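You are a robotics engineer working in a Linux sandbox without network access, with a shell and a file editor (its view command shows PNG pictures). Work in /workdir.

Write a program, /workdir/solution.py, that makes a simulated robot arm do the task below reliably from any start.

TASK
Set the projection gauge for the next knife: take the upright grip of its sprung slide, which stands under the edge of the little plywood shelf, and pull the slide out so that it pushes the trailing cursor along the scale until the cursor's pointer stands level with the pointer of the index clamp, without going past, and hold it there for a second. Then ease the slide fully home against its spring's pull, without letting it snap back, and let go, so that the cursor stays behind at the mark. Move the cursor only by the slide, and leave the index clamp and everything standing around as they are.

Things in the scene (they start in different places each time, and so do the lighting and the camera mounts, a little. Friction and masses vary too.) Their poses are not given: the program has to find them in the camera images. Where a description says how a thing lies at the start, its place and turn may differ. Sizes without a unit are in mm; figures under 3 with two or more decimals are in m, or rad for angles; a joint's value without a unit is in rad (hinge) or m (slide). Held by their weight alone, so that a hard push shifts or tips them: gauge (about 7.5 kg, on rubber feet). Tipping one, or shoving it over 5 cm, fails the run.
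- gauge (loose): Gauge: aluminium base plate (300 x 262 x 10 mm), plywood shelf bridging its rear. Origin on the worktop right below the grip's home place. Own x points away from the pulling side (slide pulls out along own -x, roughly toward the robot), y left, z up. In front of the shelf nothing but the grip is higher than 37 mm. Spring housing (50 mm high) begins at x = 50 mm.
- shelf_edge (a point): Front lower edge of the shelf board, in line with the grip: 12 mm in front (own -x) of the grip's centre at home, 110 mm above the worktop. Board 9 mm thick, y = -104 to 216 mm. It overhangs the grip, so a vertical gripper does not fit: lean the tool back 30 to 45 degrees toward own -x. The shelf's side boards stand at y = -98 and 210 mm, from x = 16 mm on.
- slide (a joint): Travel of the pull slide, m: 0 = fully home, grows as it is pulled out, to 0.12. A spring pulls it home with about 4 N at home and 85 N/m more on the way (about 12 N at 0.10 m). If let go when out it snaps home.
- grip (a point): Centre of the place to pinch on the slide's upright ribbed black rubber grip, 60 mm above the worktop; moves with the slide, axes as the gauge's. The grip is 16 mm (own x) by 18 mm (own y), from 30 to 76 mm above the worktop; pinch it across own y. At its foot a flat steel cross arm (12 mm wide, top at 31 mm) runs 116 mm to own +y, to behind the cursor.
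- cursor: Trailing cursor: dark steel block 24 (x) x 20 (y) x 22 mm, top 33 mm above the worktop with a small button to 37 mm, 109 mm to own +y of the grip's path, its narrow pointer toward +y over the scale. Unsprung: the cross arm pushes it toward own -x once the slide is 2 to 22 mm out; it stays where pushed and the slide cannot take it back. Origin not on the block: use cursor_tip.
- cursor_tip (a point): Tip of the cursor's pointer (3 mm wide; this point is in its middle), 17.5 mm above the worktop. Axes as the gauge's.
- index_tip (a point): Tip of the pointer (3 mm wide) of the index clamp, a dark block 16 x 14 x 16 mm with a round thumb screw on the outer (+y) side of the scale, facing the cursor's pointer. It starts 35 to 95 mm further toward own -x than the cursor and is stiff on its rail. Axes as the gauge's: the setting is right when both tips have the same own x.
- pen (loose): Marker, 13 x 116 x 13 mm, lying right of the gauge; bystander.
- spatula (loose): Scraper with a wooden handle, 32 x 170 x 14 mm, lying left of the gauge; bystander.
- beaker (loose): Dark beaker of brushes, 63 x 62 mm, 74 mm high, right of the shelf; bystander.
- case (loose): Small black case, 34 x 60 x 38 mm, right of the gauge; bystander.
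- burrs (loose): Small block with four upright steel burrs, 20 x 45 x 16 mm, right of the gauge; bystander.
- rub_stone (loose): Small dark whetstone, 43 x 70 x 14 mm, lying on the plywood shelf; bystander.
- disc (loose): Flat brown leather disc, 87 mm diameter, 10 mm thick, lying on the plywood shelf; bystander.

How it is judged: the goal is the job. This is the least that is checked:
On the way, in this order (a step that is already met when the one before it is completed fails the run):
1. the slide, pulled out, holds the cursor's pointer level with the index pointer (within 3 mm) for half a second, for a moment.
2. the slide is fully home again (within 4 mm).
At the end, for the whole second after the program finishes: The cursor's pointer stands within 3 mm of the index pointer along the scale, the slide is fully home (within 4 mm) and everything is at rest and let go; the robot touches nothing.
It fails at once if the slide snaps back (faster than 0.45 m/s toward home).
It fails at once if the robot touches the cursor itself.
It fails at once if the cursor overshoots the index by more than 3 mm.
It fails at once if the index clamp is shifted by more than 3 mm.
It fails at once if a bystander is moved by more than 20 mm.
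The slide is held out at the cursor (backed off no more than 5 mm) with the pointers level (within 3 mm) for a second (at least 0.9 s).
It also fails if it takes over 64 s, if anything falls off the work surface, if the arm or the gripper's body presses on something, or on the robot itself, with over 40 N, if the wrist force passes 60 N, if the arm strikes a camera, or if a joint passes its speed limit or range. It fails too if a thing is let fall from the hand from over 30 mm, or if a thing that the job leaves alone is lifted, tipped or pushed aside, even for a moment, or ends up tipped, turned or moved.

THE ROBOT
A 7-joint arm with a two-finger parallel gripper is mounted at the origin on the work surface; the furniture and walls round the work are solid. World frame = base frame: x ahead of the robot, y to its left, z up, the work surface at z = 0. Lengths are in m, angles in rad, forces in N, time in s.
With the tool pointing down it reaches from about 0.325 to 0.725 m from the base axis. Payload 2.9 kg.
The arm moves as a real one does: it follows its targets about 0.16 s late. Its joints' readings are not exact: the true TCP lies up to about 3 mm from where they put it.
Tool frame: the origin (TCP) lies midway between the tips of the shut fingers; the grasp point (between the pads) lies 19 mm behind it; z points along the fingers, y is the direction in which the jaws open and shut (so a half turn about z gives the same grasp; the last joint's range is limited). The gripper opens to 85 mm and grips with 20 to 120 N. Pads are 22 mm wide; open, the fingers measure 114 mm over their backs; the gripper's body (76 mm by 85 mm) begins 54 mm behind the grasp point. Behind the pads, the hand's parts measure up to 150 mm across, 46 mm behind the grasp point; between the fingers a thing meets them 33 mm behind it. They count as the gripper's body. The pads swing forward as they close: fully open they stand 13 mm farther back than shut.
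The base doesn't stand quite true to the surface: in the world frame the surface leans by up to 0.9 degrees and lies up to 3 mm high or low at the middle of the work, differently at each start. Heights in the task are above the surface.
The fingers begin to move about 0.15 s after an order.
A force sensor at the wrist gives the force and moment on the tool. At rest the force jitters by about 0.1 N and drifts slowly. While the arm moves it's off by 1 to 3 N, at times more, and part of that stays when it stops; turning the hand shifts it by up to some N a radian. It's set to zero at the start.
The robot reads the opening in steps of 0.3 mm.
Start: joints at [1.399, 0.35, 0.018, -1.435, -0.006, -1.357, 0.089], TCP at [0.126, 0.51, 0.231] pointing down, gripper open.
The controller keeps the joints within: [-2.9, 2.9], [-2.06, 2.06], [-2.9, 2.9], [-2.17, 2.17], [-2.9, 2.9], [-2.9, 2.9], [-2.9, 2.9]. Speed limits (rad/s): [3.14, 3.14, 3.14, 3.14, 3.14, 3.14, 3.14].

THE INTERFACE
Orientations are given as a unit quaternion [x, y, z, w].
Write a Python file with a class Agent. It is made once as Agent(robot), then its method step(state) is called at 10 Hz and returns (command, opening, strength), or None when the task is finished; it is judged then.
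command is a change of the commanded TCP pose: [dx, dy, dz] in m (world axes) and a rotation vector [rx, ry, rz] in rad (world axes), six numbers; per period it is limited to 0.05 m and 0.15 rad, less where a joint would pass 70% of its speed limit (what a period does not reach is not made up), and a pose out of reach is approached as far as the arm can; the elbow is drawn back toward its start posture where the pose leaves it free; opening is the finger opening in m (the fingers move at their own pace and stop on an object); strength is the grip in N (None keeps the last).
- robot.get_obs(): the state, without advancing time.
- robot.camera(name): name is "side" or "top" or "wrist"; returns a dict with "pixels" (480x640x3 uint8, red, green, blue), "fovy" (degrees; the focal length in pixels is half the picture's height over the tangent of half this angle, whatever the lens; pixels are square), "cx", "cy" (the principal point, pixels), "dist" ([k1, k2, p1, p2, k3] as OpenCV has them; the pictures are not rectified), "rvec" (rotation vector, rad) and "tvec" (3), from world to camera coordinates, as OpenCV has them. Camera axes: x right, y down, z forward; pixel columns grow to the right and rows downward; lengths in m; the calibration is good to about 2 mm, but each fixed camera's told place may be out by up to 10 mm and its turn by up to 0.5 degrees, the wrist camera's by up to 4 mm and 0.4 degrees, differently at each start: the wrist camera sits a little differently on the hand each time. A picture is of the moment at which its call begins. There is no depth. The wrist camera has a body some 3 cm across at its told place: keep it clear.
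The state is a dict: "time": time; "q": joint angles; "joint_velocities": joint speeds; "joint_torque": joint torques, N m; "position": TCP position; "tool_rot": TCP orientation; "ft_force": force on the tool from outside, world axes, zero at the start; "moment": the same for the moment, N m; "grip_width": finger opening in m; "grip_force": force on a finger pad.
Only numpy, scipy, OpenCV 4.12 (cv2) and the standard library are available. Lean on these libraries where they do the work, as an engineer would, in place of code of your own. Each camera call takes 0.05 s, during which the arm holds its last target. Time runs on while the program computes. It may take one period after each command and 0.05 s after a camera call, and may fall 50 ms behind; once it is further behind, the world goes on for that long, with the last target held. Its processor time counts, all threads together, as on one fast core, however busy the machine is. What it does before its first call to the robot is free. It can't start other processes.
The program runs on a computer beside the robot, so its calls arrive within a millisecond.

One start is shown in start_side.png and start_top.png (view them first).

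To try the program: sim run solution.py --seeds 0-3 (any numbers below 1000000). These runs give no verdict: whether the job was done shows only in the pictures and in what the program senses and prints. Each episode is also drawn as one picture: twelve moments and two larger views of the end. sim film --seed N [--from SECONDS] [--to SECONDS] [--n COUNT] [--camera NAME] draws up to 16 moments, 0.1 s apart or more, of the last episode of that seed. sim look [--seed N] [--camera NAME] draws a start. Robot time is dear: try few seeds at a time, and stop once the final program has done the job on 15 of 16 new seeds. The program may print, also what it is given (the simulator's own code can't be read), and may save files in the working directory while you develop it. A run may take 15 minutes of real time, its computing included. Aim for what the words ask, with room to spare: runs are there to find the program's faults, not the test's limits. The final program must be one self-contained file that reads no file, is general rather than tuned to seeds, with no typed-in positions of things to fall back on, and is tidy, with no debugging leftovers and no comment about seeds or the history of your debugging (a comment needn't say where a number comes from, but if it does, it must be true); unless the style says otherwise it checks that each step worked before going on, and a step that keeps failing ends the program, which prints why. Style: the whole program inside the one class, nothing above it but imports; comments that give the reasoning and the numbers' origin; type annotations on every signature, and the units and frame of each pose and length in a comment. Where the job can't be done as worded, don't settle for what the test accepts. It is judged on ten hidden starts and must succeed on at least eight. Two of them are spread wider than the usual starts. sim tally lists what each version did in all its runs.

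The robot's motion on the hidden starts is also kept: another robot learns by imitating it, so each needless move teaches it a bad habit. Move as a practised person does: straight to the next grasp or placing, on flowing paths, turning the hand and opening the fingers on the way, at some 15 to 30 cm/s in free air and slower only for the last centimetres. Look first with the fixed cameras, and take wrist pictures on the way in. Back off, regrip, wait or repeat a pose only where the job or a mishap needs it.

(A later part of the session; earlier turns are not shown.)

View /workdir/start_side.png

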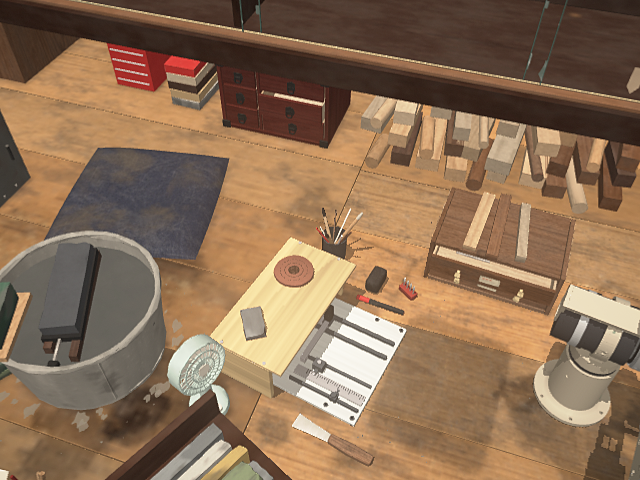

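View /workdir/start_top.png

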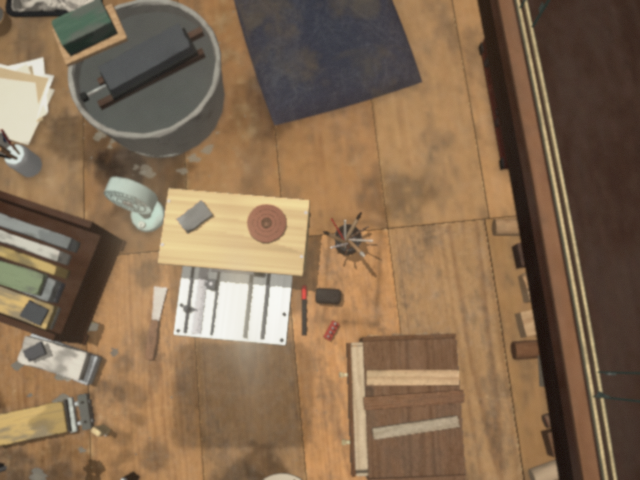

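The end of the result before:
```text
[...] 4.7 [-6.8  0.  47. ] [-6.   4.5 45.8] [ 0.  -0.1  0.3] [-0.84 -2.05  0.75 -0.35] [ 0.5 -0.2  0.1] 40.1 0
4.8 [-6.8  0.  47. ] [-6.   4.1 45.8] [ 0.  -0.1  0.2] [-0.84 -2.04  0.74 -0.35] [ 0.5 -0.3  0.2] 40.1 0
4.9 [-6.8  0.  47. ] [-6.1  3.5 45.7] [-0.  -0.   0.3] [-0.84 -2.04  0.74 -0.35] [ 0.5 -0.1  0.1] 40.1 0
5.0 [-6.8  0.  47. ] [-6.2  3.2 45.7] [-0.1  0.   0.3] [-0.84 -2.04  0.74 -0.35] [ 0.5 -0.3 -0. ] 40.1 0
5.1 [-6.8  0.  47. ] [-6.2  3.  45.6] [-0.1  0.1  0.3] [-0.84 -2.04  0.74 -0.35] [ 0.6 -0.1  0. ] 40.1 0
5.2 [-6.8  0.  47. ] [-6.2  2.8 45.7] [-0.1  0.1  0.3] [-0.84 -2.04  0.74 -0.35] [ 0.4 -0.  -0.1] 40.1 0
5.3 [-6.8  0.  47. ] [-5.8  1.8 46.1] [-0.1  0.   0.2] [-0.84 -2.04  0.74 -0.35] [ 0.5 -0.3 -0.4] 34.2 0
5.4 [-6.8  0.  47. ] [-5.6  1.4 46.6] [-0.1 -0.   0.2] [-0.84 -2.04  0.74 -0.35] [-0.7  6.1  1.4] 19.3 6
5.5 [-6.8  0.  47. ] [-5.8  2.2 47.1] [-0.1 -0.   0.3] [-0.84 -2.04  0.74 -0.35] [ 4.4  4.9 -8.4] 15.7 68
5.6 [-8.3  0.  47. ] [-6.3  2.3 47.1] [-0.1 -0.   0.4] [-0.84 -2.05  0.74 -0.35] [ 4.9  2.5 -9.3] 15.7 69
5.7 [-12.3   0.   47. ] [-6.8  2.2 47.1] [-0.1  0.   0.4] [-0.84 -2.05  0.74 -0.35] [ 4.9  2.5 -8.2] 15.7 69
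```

```bash
cd /workdir; sed -n '/def _approach/,/def _stroke/p;/def _follow/,/def _move_to/p' solution.py; python3 -m pyflakes solution.py 2>&1 | head -3; sim run solution.py --seeds 2000-2007 | grep -v -e drawn -e printed | sed 's/peaks.*limit)//' | paste -sd' ' | sed 's/seed/\nseed/g'
```

```text
    def _approach(self) -> Steps:
        """One sweep from the start, over the scale and in to the grip, looking on the way."""
        start = self.gauge.inv() * self.plan
        path, run = self._way_in()
        upright = Rotation.from_euler("x", np.pi)  # camera toward the shelf
        swing = (upright * start.rotation.inv()).as_rotvec()
        # The hand is square to the gauge once above the scale (m along the path). It leans as late
        # as it can, over the last 0.5 m before the shelf, since leaning folds the elbow.
        turned_by = run[np.argmax(path[:, 1] < 0.15)]
        leant_by = run[np.argmax((path[:, 0] > -0.04) & (path[:, 1] < 0.02))]
        frame, raised, aligned, in_line = self.gauge, 0.0, False, False
        for covered in self._glide(run[-1], 0.28, 0.10):
            point = np.array([np.interp(covered, run, axis) for axis in path.T])
            hand_y = self._place()[1]
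            # The open fingers frame the index while the hand's y is between 0.19 and 0.09.
            # The hand stops to look only if the pictures taken on the move were no good.
            if not self._index_known():
                if point[1] < 0.09:
                    yield from self._await(self._survey, self.OPEN, "the index cannot be read")
                elif hand_y < 0.19:
                    self._survey()
            # The joints' errors change with posture, so the last look is taken near the grip.
            elif not aligned:
                if point[0] > -0.04:
                    yield from self._await(self._align, self.AJAR, "the gauge is lost from view")
                    aligned = True
                elif hand_y < 0.025:
                    aligned = self._align()
            # The fingers pass the grip with 11 mm to spare, so the hand must be in line first.
            elif not in_line and point[0] > -0.028:
                yield from self._await(lambda: abs(self._place()[1]) < 0.008, self.AJAR,
                                       "the hand does not come in line with the grip")
                in_line = True
            # Each new estimate of the gauge is blended in, so that the path has no kink.
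            gap = frame.inv() * self.gauge
            frame = frame * self._pose(0.35 * gap.translation, 0.35 * gap.rotation.as_rotvec())
            raised += 0.3 * (self._raise_needed() - raised)
            self.grasp = self.GRASP - [self.BACK_OFF * raised, 0, 0]
            lean = (self.LEAN - raised) * self._ease(1 - (leant_by - covered) / 0.5)
            turn = (Rotation.from_euler("y", -lean)
                    * Rotation.from_rotvec(self._ease(covered / turned_by) * swing) * start.rotation)
            pose = RigidTransform.from_components(point + self.grasp - self.GRASP, turn)
            yield self._follow(frame * pose, self.AJAR if self._index_known() else self.OPEN)

    def _stroke(self) -> float:
    def _follow(self, pose: RigidTransform, opening: float, on_grip: bool = False) -> Order:
        """The order that takes the tool on to `pose` (world), with the fingers at `opening` (m)."""
        force = self._force()
        # Below the 40 N that the robot may press with; on the grip the spring's pull adds in.
        if np.linalg.norm(force) > (32 if on_grip else 20):
            raise RuntimeError(f"unexpected force on the hand: {force.round(1)} N")
        # Friction and load keep the arm some mm off its target, and near a joint's limit the
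        # controller drops motion. So each order also makes up a share of the way to where the
        # tool should be by now; a sixth a period settles without swinging, given the lag.
        self.trail = self.trail[-4:] + [(self.state["time"], self.plan)]
        times, poses = zip(*self.trail)
        poses, then = RigidTransform.concatenate(poses), times[-1] - self.LAG
        due = np.array([np.interp(then, times, axis) for axis in poses.translation.T])
        trim = (due - self.state["position"]) / 6
        turn = (pose.rotation * self.plan.rotation.inv()).as_rotvec()
        if on_grip:
            # Across the rails the slide sets the position: give way instead, at 0.05 mm per N
            # and period, to forces over the 7 N or so that the pull itself brings about.
            along = self.gauge.rotation.inv().apply(trim)[0]
            trim = self.gauge.rotation.apply([along, *5e-5 * (force - force.clip(-7, 7))[1:]])
        else:
            turn += (Slerp(times, poses.rotation)(then) * self._hand().rotation.inv()).as_rotvec() / 6
        shift = pose.translation - self.plan.translation
        self.plan = pose
        return np.append(shift + trim, turn), opening, self.STRENGTH

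    def _move_to(self, point: np.ndarray) -> Steps:

seed 2000: ran (12.85 s)   : {'wrist_N': 14.5, 'joint_speed': 0.23}     Held with the cursor 0.9 mm short of the index.     The slide is home and let go. 
seed 2001: ran (13.65 s)   : {'wrist_N': 14.93, 'joint_speed': 0.36}     Held with the cursor 0.8 mm short of the index.     The slide is home and let go. 
seed 2002: ran (12.75 s)   : {'wrist_N': 14.01, 'joint_speed': 0.23}     Held with the cursor 1.0 mm short of the index.     The slide is home and let go. 
seed 2003: ran (13.2 s)   : {'wrist_N': 17.16, 'joint_speed': 0.47}     Held with the cursor 1.3 mm short of the index.     The slide is home and let go. 
seed 2004: ran (12.9 s)   : {'wrist_N': 14.29, 'joint_speed': 0.28}     Held with the cursor 1.4 mm short of the index.     The slide is home and let go. 
seed 2005: ran (13.75 s)   : {'wrist_N': 23.27, 'joint_speed': 0.35}     Held with the cursor 1.1 mm short of the index.     The slide is home and let go. 
seed 2006: ran (14.25 s)   : {'wrist_N': 22.04, 'joint_speed': 0.26}     Held with the cursor 1.4 mm short of the index.     The slide is home and let go. 
seed 2007: ran (14.05 s)   : {'wrist_N': 17.31, 'joint_speed': 0.34}     Held with the cursor 1.0 mm short of the index.     The slide is home and let go. 8 run
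```

```bash
cd /workdir; sim run solution.py --seeds 2008-2015 | grep -v -e drawn -e printed | sed 's/peaks.*limit)//' | paste -sd' ' | sed 's/seed/\nseed/g'; python3 -c "
import cv2,glob,numpy as np
o=[]
for s in range(2000,2016):
    i=cv2.imread(sorted(glob.glob(f'pics/film_*_{s}.png'))[-1])[675+140:,:400];i=(255*(i/255)**.7).astype('u1');i=cv2.resize(i,None,fx=1.25,fy=1.25);cv2.putText(i,str(s),(200,25),0,.8,(0,0,255),2);o.append(i)
cv2.imwrite('d/a.png',np.vstack([np.hstack(o[i:i+4]) for i in range(0,16,4)]))"; sim tally
```

View /workdir/d/a.png

```text

seed 2008: ran (14.05 s)   : {'wrist_N': 16.36, 'joint_speed': 0.22}     Held with the cursor 1.2 mm short of the index.     The slide is home and let go. 
seed 2009: ran (13.45 s)   : {'wrist_N': 16.41, 'joint_speed': 0.42}     Held with the cursor 1.1 mm short of the index.     The slide is home and let go. 
seed 2010: ran (13.7 s)   : {'wrist_N': 15.24, 'joint_speed': 0.25}     Held with the cursor 1.1 mm short of the index.     The slide is home and let go. 
seed 2011: ran (13.75 s)   : {'wrist_N': 24.31, 'joint_speed': 0.24}     Held with the cursor 1.1 mm short of the index.     The slide is home and let go. 
seed 2012: ran (14.15 s)   : {'wrist_N': 16.39, 'joint_speed': 0.3}     Held with the cursor 1.0 mm short of the index.     The slide is home and let go. 
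seed 2013: ran (13.55 s)   : {'wrist_N': 16.01, 'joint_speed': 0.33}     Held with the cursor 1.3 mm short of the index.     The slide is home and let go. 
seed 2014: ran (14.35 s)   : {'wrist_N': 17.38, 'joint_speed': 0.23}     Held with the cursor 1.3 mm short of the index.     The slide is home and let go. 
seed 2015: ran (13.15 s)   : {'wrist_N': 15.08, 'joint_speed': 0.34}     Held with the cursor 1.1 mm short of the index.     The slide is home and let go. 8 run
version 1, probe.py: 2 runs, on seeds 0-1; peak wrist force 0 N, highest fall 0 mm, largest shift of a thing to be left alone 0 mm
version 2, probe2.py: 1 runs, on seeds 0; peak wrist force 1 N, highest fall 0 mm, largest shift of a thing to be left alone 0 mm
version 3, dev1.py: 1 runs, on seeds 1; peak wrist force 36 N, highest fall 0 mm, largest shift of a thing to be left alone 11 mm
version 4, dev.py: 1 runs, on seeds 1; peak wrist force 17 N, highest fall 0 mm, largest shift of a thing to be left alone 0 mm
version 5, dev.py: 2 runs, on seeds 0-1; peak wrist force 15 N, highest fall 0 mm, largest shift of a thing to be left alone 0 mm
version 6, dev.py: 4 runs, on seeds 11,20,23,45; peak wrist force 19 N, highest fall 0 mm, largest shift of a thing to be left alone 0 mm
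version 7, dev.py: 4 runs, on seeds 15,25,28,45; peak wrist force 21 N, highest fall 0 mm, largest shift of a thing to be left alone 0 mm
version 8, dev.py: 3 runs, on seeds 112,125,233; peak wrist force 23 N, highest fall 0 mm, largest shift of a thing to be left alone 0 mm
version 9, solution.py: 16 runs, on seeds 1000-1015; peak wrist force 46 N, highest fall 0 mm, largest shift of a thing to be left alone 0 mm
version 10, dev.py: 2 runs, on seeds 1010,1014; peak wrist force 46 N, highest fall 0 mm, largest shift of a thing to be left alone 0 mm
version 11, dev.py: 3 runs, on seeds 112,1010,1014; peak wrist force 20 N, highest fall 0 mm, largest shift of a thing to be left alone 0 mm
version 12, solution.py as it stands: 16 runs, on seeds 2000-2015; peak wrist force 24 N, highest fall 0 mm, largest shift of a thing to be left alone 0 mm
```

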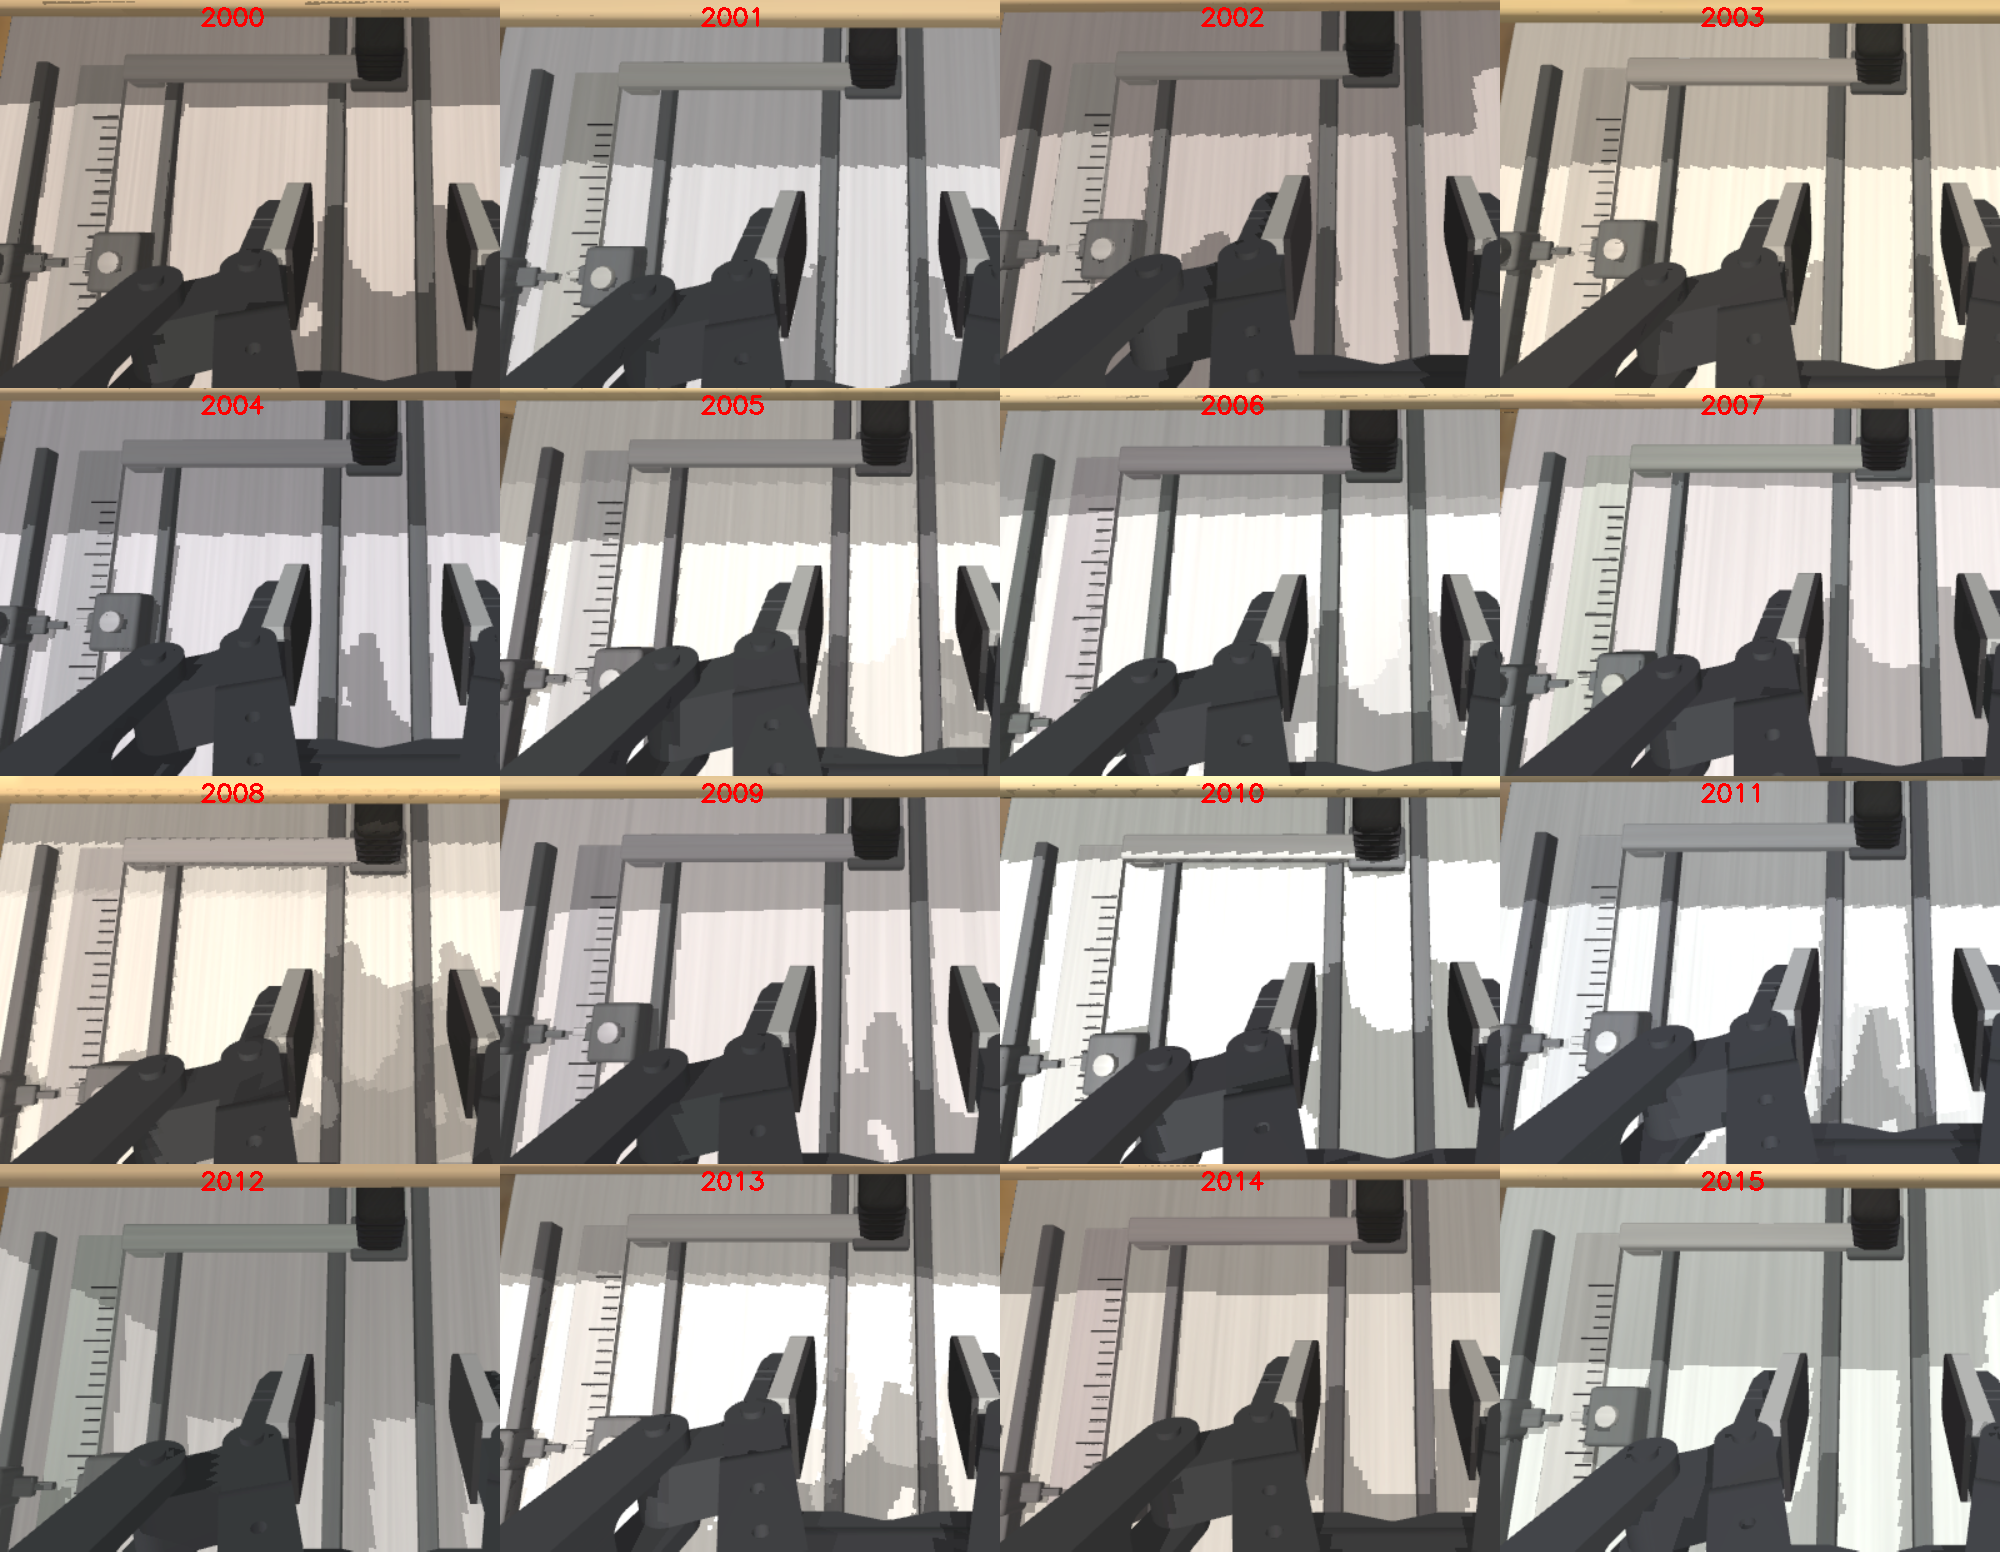

